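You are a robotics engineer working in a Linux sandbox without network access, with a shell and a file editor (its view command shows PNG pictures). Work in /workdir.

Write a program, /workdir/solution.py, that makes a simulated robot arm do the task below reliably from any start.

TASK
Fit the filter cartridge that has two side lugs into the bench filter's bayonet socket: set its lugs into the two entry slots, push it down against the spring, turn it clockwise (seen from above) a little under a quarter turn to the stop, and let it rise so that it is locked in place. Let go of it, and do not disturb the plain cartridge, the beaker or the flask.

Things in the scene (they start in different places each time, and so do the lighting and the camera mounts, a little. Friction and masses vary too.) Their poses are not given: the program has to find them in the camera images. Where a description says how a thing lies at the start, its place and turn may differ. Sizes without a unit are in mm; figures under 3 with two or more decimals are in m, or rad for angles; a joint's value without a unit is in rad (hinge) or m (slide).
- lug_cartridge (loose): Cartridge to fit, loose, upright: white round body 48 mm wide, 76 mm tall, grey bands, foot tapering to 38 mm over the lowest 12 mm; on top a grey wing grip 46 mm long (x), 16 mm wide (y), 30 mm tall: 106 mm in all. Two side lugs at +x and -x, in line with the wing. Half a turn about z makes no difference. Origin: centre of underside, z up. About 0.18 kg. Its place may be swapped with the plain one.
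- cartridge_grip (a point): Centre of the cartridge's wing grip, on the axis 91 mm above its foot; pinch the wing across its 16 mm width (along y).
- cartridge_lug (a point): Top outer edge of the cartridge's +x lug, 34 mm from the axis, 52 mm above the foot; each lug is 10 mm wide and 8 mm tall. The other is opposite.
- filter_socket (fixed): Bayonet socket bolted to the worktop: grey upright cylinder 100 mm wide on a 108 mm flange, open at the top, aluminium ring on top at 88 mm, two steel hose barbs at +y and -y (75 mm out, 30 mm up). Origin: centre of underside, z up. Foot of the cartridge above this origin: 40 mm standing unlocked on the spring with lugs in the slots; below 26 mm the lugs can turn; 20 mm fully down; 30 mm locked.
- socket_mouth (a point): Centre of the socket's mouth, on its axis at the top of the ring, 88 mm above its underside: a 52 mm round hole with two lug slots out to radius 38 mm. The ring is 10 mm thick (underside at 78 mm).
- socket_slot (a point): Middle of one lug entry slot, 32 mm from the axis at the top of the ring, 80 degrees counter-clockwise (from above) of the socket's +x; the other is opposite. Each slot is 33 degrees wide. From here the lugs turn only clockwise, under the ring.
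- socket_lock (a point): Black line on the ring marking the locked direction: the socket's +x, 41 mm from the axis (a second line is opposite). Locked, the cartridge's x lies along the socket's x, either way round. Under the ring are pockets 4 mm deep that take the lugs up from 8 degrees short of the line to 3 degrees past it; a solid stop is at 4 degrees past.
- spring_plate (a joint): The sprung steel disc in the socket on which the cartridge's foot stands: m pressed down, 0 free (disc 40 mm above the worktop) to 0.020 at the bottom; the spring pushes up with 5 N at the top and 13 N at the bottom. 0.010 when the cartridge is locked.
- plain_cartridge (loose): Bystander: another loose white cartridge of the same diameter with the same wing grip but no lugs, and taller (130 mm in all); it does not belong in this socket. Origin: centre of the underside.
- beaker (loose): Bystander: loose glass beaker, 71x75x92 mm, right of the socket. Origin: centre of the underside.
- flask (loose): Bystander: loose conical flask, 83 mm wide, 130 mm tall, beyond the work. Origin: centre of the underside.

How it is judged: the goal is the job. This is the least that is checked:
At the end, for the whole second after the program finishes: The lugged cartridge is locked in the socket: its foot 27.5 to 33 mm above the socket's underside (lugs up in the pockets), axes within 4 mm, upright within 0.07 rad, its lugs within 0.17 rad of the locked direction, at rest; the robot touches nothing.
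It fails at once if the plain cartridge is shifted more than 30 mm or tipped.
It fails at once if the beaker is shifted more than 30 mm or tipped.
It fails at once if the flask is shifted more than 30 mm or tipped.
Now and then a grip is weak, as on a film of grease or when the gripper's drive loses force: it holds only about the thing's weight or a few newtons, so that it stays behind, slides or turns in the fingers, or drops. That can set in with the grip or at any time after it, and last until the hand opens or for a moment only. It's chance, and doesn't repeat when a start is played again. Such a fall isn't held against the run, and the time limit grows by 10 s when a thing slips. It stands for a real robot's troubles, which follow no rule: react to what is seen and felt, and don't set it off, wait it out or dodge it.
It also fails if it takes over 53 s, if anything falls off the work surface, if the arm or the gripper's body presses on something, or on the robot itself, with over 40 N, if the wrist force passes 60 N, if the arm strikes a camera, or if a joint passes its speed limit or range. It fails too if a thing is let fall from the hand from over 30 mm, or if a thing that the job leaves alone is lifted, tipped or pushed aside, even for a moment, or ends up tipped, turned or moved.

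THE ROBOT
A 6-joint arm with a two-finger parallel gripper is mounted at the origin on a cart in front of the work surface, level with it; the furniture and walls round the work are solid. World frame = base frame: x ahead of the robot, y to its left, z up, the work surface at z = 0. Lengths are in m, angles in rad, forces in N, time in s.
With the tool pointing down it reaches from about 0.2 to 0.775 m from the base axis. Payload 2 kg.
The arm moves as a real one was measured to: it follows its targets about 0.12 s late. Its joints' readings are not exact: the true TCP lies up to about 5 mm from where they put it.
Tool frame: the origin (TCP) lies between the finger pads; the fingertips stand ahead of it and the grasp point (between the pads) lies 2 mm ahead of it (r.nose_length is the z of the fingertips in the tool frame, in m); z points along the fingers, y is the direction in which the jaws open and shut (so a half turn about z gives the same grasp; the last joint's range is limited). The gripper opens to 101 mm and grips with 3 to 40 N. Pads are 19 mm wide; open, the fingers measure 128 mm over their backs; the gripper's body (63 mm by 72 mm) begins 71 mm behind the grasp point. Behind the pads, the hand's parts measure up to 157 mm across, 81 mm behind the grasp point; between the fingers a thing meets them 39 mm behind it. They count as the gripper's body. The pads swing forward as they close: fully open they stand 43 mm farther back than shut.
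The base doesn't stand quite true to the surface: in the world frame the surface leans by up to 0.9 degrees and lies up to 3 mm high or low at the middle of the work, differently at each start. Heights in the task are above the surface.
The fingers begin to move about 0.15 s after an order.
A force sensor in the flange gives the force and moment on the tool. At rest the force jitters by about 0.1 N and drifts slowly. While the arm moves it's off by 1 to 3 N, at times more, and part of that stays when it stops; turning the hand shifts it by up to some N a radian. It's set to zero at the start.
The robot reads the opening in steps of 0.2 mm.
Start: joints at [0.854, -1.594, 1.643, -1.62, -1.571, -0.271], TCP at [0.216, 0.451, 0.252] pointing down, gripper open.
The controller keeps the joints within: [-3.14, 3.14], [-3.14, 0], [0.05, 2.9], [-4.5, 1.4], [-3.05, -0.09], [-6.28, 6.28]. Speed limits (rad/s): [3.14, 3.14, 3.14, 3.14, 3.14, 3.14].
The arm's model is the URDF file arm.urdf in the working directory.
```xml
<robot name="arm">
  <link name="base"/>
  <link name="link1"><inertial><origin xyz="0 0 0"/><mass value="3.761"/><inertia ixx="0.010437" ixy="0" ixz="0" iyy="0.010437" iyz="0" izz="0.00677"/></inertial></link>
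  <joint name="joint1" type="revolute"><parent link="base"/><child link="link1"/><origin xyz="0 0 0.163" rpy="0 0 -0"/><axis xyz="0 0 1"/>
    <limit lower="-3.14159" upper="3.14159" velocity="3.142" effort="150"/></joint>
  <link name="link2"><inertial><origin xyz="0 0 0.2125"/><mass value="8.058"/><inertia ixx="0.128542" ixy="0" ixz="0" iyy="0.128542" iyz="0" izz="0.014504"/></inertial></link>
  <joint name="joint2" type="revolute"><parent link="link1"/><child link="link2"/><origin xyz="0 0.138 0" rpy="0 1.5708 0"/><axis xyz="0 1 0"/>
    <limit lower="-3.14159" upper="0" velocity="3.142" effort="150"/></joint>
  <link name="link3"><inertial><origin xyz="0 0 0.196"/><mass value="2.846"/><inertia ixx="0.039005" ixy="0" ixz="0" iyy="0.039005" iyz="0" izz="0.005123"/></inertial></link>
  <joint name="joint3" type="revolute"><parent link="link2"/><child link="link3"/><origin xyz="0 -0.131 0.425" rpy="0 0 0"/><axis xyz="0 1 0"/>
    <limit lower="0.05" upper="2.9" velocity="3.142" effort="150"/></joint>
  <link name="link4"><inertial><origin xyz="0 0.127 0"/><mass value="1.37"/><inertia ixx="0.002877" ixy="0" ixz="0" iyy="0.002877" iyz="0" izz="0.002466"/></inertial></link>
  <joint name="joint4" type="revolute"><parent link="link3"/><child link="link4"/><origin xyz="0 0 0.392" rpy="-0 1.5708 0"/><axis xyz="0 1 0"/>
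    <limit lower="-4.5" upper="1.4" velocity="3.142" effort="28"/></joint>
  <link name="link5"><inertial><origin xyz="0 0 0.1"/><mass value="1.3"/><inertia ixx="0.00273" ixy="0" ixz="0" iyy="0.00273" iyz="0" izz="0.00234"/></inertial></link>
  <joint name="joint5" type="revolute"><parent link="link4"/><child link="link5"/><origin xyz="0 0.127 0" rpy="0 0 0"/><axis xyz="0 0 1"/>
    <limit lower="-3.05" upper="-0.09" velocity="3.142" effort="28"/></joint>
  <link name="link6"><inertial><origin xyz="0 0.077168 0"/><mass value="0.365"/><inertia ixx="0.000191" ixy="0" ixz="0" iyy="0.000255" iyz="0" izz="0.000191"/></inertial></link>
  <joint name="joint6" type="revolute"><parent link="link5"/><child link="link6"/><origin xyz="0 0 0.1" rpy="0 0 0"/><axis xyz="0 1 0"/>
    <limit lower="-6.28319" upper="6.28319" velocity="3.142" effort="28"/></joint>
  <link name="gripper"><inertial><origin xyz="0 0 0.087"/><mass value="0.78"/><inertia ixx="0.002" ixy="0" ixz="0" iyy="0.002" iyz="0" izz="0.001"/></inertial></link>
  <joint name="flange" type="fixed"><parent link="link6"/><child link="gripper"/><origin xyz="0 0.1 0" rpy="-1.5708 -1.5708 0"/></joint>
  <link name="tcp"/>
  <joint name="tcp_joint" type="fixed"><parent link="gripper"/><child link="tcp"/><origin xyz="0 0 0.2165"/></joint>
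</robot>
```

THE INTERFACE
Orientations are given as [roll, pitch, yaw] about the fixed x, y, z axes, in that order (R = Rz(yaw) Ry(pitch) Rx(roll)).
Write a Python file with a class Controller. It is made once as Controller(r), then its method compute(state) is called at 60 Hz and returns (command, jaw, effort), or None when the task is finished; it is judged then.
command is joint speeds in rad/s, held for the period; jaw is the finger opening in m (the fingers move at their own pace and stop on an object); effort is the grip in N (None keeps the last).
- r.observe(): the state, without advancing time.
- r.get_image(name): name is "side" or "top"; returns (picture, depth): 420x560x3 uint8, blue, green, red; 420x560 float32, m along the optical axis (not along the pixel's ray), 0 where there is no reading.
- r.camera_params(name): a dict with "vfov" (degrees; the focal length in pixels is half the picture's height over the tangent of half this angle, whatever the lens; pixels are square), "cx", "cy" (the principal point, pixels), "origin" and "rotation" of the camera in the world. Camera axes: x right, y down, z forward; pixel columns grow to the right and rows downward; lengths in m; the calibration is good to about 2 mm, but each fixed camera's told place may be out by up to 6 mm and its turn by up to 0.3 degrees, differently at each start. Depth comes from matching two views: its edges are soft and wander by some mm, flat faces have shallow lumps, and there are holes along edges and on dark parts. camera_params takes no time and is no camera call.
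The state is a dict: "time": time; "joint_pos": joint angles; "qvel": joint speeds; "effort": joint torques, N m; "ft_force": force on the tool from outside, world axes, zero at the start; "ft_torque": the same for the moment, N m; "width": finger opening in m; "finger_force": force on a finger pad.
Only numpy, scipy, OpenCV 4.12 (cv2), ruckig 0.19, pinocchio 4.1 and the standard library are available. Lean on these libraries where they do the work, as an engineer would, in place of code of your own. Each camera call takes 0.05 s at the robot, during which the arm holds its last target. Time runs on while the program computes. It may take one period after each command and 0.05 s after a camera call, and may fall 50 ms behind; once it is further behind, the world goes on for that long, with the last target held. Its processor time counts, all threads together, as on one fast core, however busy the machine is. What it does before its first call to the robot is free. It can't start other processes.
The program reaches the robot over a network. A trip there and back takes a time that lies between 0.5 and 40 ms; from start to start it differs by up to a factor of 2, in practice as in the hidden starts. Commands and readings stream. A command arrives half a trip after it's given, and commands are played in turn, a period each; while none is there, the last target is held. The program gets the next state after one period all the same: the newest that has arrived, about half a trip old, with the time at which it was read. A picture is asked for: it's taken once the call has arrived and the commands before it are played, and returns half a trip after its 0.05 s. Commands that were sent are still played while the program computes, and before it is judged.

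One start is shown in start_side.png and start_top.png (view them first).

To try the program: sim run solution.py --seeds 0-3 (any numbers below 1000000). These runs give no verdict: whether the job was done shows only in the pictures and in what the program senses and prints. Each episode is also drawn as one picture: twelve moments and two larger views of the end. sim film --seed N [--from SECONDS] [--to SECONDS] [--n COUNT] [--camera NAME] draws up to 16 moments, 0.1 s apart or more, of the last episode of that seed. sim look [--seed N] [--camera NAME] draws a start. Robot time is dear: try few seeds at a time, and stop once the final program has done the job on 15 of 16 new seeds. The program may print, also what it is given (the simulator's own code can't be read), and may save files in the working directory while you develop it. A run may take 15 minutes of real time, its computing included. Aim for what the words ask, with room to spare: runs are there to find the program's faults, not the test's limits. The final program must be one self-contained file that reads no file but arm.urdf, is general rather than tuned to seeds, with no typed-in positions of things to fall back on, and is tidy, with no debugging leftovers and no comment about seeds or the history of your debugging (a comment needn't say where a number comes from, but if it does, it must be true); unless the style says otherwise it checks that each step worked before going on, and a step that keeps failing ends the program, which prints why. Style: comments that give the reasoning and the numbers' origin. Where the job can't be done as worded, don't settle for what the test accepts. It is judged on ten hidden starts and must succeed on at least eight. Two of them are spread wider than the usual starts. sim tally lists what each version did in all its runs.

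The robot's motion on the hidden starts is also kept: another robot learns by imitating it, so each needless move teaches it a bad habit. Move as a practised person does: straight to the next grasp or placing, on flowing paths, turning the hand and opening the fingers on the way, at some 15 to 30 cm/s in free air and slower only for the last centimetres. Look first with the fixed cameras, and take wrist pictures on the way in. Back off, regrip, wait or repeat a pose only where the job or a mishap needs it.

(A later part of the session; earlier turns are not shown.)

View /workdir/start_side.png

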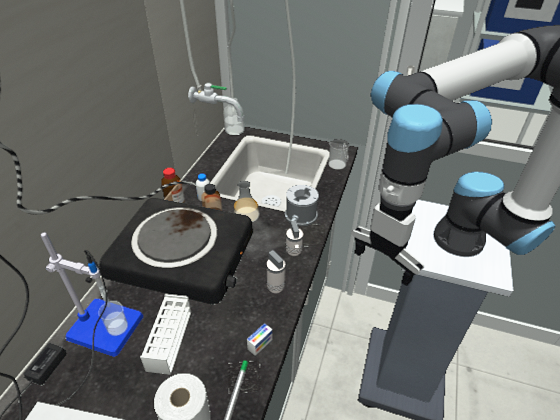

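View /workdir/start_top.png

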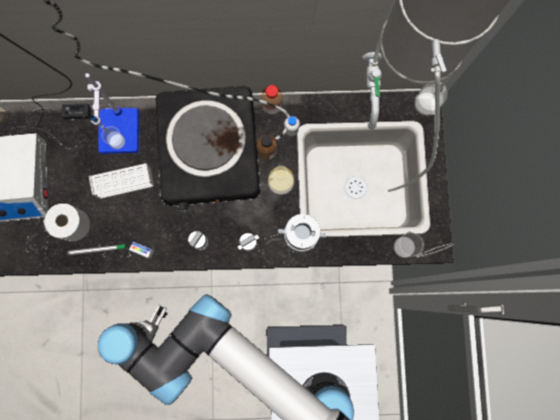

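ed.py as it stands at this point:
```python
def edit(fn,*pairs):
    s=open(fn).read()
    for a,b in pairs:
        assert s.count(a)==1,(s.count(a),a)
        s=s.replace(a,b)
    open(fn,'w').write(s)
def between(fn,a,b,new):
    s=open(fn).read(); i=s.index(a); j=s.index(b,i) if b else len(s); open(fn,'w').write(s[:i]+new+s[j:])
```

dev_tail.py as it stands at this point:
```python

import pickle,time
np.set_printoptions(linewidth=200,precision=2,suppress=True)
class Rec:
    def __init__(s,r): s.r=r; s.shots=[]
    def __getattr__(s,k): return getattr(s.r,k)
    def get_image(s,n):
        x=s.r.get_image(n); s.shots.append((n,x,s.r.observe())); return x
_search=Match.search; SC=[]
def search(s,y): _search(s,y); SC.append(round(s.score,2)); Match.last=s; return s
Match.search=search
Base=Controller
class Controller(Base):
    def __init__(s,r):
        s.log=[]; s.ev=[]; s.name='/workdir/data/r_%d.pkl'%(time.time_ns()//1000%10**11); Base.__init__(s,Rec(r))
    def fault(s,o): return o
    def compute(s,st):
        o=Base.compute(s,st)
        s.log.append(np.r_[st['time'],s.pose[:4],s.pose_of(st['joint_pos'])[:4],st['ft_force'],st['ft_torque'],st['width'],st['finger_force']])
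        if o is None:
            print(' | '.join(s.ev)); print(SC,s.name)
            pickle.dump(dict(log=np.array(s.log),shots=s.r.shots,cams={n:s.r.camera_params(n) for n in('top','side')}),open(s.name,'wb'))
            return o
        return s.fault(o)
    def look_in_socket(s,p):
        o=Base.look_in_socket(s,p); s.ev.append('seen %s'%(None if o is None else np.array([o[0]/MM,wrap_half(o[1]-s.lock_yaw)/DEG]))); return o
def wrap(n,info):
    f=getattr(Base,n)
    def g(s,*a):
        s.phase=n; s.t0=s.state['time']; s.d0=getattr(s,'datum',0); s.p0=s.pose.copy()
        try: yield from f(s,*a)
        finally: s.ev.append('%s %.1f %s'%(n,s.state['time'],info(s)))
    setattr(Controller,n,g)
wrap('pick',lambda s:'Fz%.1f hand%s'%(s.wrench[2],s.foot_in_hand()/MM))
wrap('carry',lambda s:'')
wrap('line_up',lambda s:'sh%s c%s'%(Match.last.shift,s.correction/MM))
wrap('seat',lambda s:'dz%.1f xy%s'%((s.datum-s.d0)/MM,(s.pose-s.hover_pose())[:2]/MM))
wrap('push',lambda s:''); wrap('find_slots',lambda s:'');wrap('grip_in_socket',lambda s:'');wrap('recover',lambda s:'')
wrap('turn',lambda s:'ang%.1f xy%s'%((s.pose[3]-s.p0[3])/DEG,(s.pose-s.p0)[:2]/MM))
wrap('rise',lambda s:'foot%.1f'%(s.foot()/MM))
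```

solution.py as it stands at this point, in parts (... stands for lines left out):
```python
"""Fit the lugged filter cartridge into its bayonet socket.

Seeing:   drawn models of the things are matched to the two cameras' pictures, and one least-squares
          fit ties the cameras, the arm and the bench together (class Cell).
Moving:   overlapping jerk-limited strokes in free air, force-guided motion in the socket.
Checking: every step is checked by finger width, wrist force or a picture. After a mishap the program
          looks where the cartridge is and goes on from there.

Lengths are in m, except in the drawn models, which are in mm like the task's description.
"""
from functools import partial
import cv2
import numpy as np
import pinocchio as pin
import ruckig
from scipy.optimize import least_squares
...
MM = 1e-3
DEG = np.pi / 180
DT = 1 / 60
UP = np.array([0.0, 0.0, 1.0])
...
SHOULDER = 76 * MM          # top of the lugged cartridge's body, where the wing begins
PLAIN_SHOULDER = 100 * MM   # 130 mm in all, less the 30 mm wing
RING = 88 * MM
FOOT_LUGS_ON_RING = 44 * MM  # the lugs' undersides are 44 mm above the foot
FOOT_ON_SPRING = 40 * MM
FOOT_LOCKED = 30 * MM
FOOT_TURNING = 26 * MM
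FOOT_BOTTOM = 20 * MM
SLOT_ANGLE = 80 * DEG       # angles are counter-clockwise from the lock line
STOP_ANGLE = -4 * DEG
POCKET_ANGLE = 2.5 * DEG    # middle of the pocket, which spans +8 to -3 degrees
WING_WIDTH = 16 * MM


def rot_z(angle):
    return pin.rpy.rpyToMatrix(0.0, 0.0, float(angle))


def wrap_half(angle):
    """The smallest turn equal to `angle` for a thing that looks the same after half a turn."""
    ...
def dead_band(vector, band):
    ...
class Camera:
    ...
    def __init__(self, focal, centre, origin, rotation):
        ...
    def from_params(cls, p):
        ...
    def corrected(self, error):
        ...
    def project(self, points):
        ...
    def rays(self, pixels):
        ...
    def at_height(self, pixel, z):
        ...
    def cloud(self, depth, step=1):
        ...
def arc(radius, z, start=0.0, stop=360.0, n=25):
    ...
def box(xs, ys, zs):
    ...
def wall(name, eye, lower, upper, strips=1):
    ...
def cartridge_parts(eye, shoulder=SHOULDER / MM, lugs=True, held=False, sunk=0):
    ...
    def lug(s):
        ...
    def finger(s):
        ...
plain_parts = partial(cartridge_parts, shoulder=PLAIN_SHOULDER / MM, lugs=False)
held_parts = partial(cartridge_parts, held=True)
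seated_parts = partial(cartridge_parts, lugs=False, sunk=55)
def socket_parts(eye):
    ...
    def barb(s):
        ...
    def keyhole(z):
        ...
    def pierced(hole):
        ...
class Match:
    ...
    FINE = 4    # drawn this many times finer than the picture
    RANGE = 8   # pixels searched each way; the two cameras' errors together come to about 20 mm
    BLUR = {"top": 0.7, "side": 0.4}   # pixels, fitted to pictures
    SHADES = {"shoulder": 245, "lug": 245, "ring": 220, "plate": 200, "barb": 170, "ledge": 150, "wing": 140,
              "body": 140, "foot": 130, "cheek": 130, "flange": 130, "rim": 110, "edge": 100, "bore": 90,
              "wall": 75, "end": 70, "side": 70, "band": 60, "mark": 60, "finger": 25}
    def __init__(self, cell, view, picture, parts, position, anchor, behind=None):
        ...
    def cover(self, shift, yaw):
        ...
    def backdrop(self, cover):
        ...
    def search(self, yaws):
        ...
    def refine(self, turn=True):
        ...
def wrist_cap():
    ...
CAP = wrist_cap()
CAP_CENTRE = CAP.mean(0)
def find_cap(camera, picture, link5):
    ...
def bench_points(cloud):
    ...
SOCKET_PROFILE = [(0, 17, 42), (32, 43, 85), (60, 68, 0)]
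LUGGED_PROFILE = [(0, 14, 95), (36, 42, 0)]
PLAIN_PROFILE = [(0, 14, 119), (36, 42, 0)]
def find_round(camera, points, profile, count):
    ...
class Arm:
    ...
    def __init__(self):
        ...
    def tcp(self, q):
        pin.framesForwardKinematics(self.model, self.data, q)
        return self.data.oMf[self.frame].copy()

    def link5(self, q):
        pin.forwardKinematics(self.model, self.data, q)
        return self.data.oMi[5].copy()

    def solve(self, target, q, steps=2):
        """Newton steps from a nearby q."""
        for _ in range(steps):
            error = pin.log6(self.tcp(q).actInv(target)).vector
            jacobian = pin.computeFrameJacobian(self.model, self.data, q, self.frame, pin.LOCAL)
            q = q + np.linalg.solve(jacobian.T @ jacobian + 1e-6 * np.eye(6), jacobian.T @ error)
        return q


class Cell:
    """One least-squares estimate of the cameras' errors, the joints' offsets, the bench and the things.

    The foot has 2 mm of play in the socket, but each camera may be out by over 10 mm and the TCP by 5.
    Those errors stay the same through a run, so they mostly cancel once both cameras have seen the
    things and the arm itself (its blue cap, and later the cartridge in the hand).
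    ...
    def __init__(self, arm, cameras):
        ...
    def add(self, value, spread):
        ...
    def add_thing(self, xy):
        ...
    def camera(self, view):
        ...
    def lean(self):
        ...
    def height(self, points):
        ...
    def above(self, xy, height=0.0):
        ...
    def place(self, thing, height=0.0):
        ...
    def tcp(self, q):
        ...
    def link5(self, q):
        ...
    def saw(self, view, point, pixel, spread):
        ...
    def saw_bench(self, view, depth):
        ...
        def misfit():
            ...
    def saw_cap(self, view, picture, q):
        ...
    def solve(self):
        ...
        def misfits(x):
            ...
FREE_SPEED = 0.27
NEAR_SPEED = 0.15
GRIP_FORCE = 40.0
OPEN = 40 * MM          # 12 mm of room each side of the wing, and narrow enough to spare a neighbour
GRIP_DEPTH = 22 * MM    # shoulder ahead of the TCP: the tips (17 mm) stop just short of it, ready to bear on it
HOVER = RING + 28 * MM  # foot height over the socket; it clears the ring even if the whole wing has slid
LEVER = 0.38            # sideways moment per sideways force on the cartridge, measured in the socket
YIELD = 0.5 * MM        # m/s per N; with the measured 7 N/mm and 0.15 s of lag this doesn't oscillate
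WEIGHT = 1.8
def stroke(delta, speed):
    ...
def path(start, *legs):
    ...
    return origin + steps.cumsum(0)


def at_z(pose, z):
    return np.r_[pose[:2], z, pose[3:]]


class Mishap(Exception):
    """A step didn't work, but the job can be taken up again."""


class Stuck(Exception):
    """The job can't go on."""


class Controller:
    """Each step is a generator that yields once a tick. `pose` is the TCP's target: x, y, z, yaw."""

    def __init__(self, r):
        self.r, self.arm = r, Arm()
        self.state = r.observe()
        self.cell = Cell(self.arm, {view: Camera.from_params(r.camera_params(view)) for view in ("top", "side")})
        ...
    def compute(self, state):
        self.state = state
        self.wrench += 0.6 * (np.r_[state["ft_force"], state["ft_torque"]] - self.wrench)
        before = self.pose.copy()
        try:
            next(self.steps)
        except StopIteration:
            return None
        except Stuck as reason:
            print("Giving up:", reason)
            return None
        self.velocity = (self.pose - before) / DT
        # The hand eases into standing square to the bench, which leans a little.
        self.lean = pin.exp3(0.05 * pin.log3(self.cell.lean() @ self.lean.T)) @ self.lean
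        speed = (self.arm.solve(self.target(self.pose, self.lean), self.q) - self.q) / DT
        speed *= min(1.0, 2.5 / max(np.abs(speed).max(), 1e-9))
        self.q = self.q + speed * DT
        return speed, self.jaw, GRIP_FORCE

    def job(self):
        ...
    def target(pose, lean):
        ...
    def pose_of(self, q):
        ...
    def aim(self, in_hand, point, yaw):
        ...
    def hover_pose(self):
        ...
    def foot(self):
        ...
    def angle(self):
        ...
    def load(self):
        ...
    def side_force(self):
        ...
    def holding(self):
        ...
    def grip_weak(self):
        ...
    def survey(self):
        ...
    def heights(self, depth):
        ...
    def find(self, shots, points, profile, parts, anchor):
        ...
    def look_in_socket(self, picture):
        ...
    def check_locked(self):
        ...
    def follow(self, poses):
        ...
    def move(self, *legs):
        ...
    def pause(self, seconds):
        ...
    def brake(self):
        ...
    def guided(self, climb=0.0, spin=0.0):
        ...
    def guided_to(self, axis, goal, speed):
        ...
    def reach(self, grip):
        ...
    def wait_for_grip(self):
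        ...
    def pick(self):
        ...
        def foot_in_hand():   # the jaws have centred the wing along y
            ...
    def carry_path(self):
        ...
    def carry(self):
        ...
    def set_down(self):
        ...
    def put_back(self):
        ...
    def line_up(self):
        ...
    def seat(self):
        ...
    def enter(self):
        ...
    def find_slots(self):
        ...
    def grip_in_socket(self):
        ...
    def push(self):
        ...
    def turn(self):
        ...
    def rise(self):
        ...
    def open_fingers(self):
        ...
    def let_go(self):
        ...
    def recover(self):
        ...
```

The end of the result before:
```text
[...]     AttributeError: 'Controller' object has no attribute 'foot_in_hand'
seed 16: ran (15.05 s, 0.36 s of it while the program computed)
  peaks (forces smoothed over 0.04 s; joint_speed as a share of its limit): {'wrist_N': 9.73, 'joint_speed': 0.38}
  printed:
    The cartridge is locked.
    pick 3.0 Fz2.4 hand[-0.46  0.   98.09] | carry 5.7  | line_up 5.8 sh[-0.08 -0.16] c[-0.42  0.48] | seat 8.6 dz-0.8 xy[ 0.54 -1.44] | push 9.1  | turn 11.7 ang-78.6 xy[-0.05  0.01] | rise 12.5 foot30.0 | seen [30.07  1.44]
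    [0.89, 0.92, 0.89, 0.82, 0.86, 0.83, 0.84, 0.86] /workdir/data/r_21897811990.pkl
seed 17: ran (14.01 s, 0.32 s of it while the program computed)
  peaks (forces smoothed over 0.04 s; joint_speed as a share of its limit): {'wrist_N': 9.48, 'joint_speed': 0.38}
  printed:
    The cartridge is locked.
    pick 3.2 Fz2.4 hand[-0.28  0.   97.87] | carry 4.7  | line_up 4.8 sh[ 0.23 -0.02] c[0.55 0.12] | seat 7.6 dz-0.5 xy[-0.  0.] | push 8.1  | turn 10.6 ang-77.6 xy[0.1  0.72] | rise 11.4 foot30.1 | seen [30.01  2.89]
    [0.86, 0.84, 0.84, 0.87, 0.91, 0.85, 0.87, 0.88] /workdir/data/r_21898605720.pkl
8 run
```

```bash
cd /workdir; wc -l solution.py; sim film --seed 15 --from 0 --to 7.4 --n 16; ls -t pics | head -12
```

```text
960 solution.py
picture: /workdir/pics/part_0_15.png
part_0_15.png
film_21_17.png
film_21_16.png
film_21_15.png
film_21_14.png
film_21_13.png
film_21_12.png
film_21_11.png
film_21_10.png
film_13_3.png
film_13_2.png
film_13_1.png
```

View /workdir/pics/part_0_15.png

View /workdir/pics/film_21_15.png

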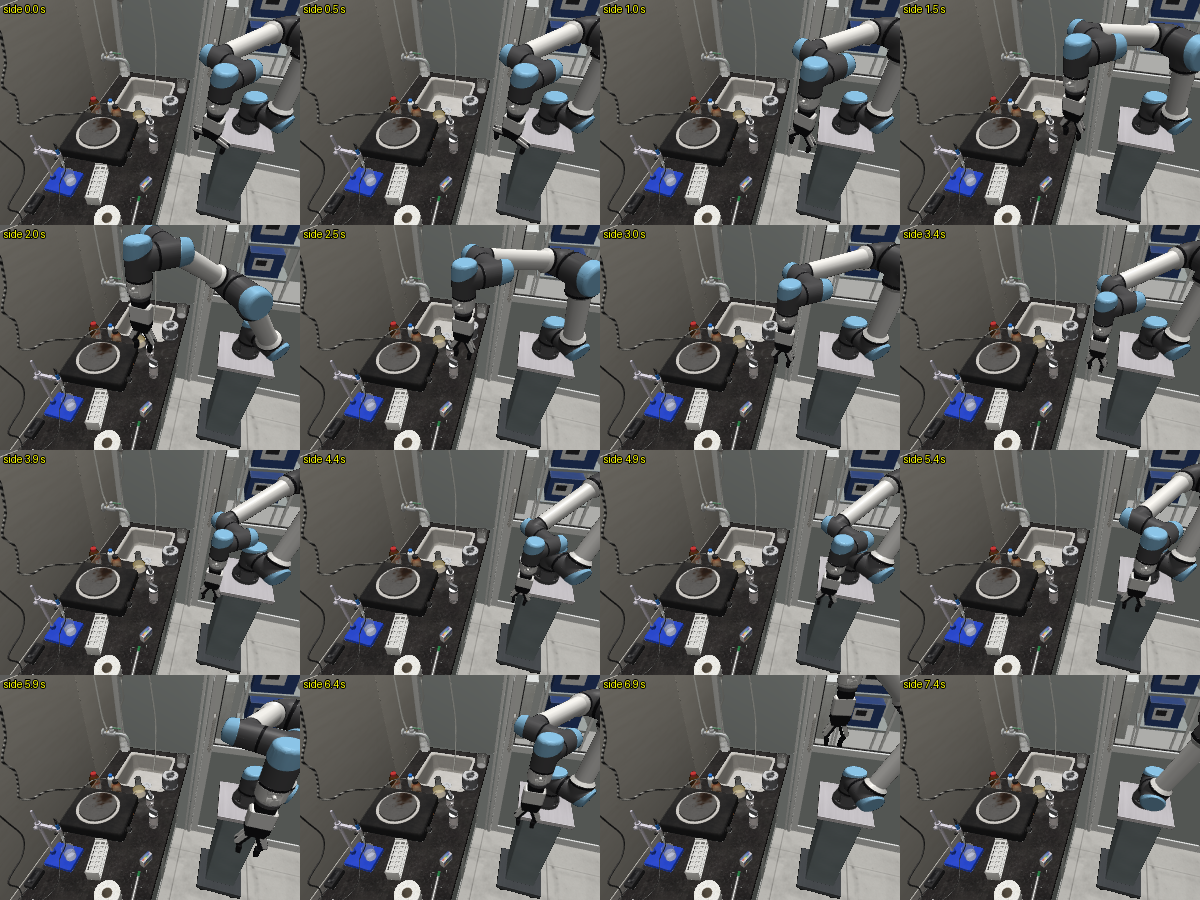

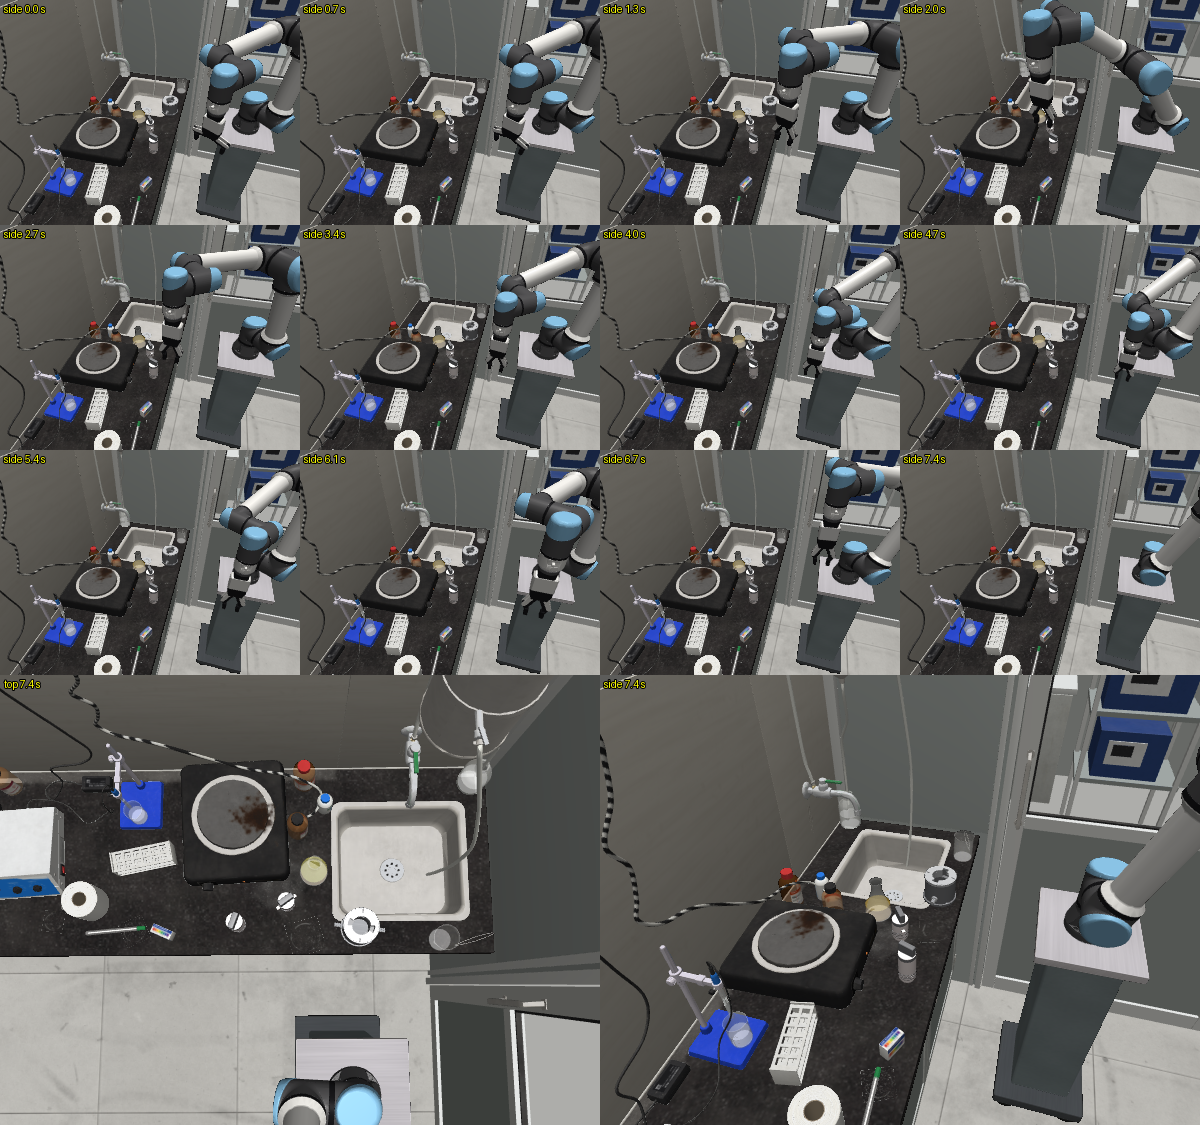

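```bash
cd /workdir; python3 - <<'E'
from ed import *
between('part1.py',"    def solve(self, target","class Cell",'''    def solve(self, target, q):
        """Inverse kinematics by Newton steps from q, kept short so that the arm keeps its posture."""
        for _ in range(40):
            tcp = self.tcp(q)
            error = np.r_[target.translation - tcp.translation, pin.log3(target.rotation @ tcp.rotation.T)]
            if np.abs(error).max() < 1e-6:
                return q
            jacobian = pin.computeFrameJacobian(self.model, self.data, q, self.frame, pin.LOCAL_WORLD_ALIGNED)
            step = np.linalg.solve(jacobian.T @ jacobian + 1e-6 * np.eye(6), jacobian.T @ error)
            q = q + step * min(1.0, 0.2 / np.abs(step).max())
        raise Stuck("a pose is out of reach")


''')
exc='''class Mishap(Exception):
    """A step didn't work, but the job can be taken up again."""


class Stuck(Exception):
    """The job can't go on."""


'''
edit('part2.py',(exc,''),("q, 4)","q)"))
edit('part1.py',("def rot_z(",exc+"def rot_z("))
between('part2.py',"        before = self.pose.copy()","        speed *= min",'''        before = self.pose.copy()
        # The hand eases into standing square to the bench, which leans a little.
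        self.lean = pin.exp3(0.05 * pin.log3(self.cell.lean() @ self.lean.T)) @ self.lean
        try:
            next(self.steps)
            speed = (self.arm.solve(self.target(self.pose, self.lean), self.q) - self.q) / DT
        except StopIteration:
            return None
        except Stuck as reason:
            print("Giving up:", reason)
            return None
        self.velocity = (self.pose - before) / DT
''')
edit('dev_tail.py',("        finally: s.ev.append('%s %.1f %s'%(n,s.state['time'],info(s)))","""        finally:
            try: s.ev.append('%s %.1f %s'%(n,s.state['time'],info(s)))
            except Exception: pass"""))
E
cat part1.py part2.py > solution.py
cat > t3.py <<'E'
from solution import *
import pickle,glob
d=pickle.load(open(glob.glob('data/g_*')[0],'rb'))
class R:
    def observe(s): return d['state']
    def camera_params(s,n): return d[n+'_p']
rng=np.random.default_rng(0); worst=0;Q=[];V=0
for i in range(300):
    c=Controller(R())
    for p,z in (([rng.uniform(.38,.6),rng.uniform(.0,.48)],.076),([rng.uniform(.4,.55),rng.uniform(-.2,.15)],.19)):
        g=c.aim(.022*UP,np.r_[p,z],rng.uniform(-4,4)); worst=max(worst,np.abs(g[:3]-np.r_[p,z+.022]).max())
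        for pose in path(c.pose,(g,FREE_SPEED,0)):
            q=c.arm.solve(c.target(pose,c.lean),c.q); V=max(V,np.abs(q-c.q).max()/DT); c.q=q; Q.append(q)
        c.pose=g
print(worst,V,np.min(Q,0),np.max(Q,0))
E
python3 t3.py
mk(){ cat solution.py dev_tail.py > f_$1.py; cat >> f_$1.py; }
mk lift <<'E'
def fault(s,o):
    if s.phase=='carry' and not getattr(s,'done',0): s.bad=1
    if s.phase=='recover': s.done=1; s.bad=0
    if getattr(s,'bad',0): return o[0],(.022 if s.state['time']-s.t0<.3 else 0.),o[2]
    return o
Controller.fault=fault
E
mk yaw <<'E'
_sv=Base.survey
def sv(s): _sv(s); s.lock_yaw+=8*DEG
Controller.survey=sv
E
mk mouth <<'E'
_lu=Controller.line_up
def lu(s):
    yield from _lu(s)
    if not getattr(s,'done',0): s.done=1; s.correction=s.correction+[.0,.011]
Controller.line_up=lu
E
mk hover <<'E'
def fault(s,o):
    if s.phase=='seat' and not getattr(s,'done',0): s.bad=1
    if s.phase=='recover': s.done=1; s.bad=0
    if getattr(s,'bad',0): return o[0],(.022 if s.state['time']-s.t0<.2 else 0.),o[2]
    return o
Controller.fault=fault
E
cat solution.py dev_tail.py > dev.py
(sim run dev.py --seeds 15; sim run f_lift.py --seeds 20; sim run f_yaw.py --seeds 21; sim run f_mouth.py --seeds 22; sim run f_hover.py --seeds 23) | grep -v '1 run'
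```

```text
9.997857327859183e-07 2.2009879753436 [-0.74827797 -1.88818471  1.12686407 -2.02927528 -1.5708     -4.46003691] [ 0.85369543 -0.91048172  2.21734056 -1.6203057  -1.57079265  1.51323538]
seed 15: ran (17.22 s, 0.47 s of it while the program computed)
  peaks (forces smoothed over 0.04 s; joint_speed as a share of its limit): {'wrist_N': 10.69, 'joint_speed': 0.38}
  printed:
    Mishap: the grip went weak in the lift
    The cartridge is locked.
    pick 3.3 Fz3.3 hand[-0.44  0.   97.57] | carry 3.6  | seen None | recover 4.7  | pick 6.0 Fz2.5 hand[ 0.35  0.   97.88] | carry 7.8  | line_up 8.0 sh[ 0.3  -0.29] c[0.79 0.97] | seat 10.7 dz-0.5 xy[-0.  0.] | push 11.2  | turn 13.8 ang-78.5 xy[ 0.15 -0.43] | rise 14.7 foot30.0 | seen [29.61 -2.6 ]
    [0.84, 0.93, 0.77, 0.83, 0.84, 0.87, 0.55, 0.87, 0.88, 0.84] /workdir/data/r_21975756019.pkl
seed 15 drawn, picture: /workdir/pics/film_22_15.png
seed 20: ran (23.45 s, 0.55 s of it while the program computed)
  peaks (forces smoothed over 0.04 s; joint_speed as a share of its limit): {'wrist_N': 35.78, 'joint_speed': 0.38}
  printed:
    Mishap: the grip went weak in the lift
    Mishap: the grip went weak in the lift
    The cartridge is locked.
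    pick 3.2 Fz2.7 hand[-1.2   0.   98.21] | carry 3.7  | seen None | recover 4.8  | pick 6.1 Fz2.4 hand[-0.91  0.   98.15] | carry 8.9  | seen None | recover 10.0  | pick 11.3 Fz2.9 hand[-0.82  0.   98.13] | carry 14.0  | line_up 14.2 sh[ 0.02 -0.33] c[-0.48  0.98] | seat 17.0 dz-1.2 xy[ 0.59 -1.95] | push 17.5  | turn 20.0 ang-78.1 xy[-0.02  0.  ] | rise 20.9 foot30.0 | seen [31.01 -1.57]
    [0.9, 0.95, 0.89, 0.85, 0.8, 0.92, 0.53, 0.89, 0.54, 0.86, 0.89, 0.93] /workdir/data/r_21995743420.pkl
seed 20 drawn, picture: /workdir/pics/film_23_20.png
seed 21: ran (19.11 s, 0.37 s of it while the program computed)
  peaks (forces smoothed over 0.04 s; joint_speed as a share of its limit): {'wrist_N': 20.07, 'joint_speed': 0.59}
  printed:
    The cartridge is locked.
    pick 2.9 Fz2.8 hand[ 0.34  0.   98.06] | carry 5.8  | line_up 6.0 sh[-0.24  0.35] c[-0.39 -1.45] | find_slots 11.0  | seat 11.5 dz-1.1 xy[-0.23 -2.37] | push 12.0  | turn 15.7 ang-72.6 xy[0.49 0.81] | rise 16.6 foot30.0 | seen [30.4  -0.29]
    [0.87, 0.89, 0.9, 0.78, 0.87, 0.63, 0.76, 0.9] /workdir/data/r_22032295508.pkl
seed 21 drawn, picture: /workdir/pics/film_24_21.png
seed 22: ran (14.22 s, 0.34 s of it while the program computed)
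  peaks (forces smoothed over 0.04 s; joint_speed as a share of its limit): {'wrist_N': 35.21, 'joint_speed': 0.38}
  printed:
    The cartridge is locked.
    pick 2.8 Fz2.3 hand[ 0.4  0.  97.7] | carry 5.2  | line_up 5.4 sh[-0.07  0.65] c[ 0.49 -1.46] | seat 8.3 dz0.7 xy[0.37 6.46] | push 8.8  | turn 11.1 ang-76.4 xy[ 0.78 -2.42] | rise 11.7 foot28.1 | seen [27.76  2.16]
    [0.87, 0.94, 0.79, 0.87, 0.86, 0.89, 0.84, 0.9] /workdir/data/r_22066360867.pkl
seed 22 drawn, picture: /workdir/pics/film_25_22.png
seed 23: ran (17.07 s, 0.33 s of it while the program computed)
  peaks (forces smoothed over 0.04 s; joint_speed as a share of its limit): {'wrist_N': 23.77, 'joint_speed': 0.41}
  printed:
    Mishap: the cartridge has left the fingers
    The cartridge is locked.
    pick 2.8 Fz2.7 hand[ 1.46  0.   96.95] | carry 5.8  | line_up 5.9 sh[-0.24  0.42] c[-0.12 -1.54] | seat 6.4 dz0.0 xy[0.   0.02] | seen [38.23 82.1 ] | recover 7.1  | grip_in_socket 8.3  | push 10.8  | turn 13.5 ang-80.6 xy[0.37 0.42] | rise 14.5 foot30.2 | seen [29.62  1.54]
    [0.92, 0.84, 0.95, 0.72, 0.95, 0.66, 0.77, 0.84, 0.77] /workdir/data/r_22095402710.pkl
seed 23 drawn, picture: /workdir/pics/film_26_23.png
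```

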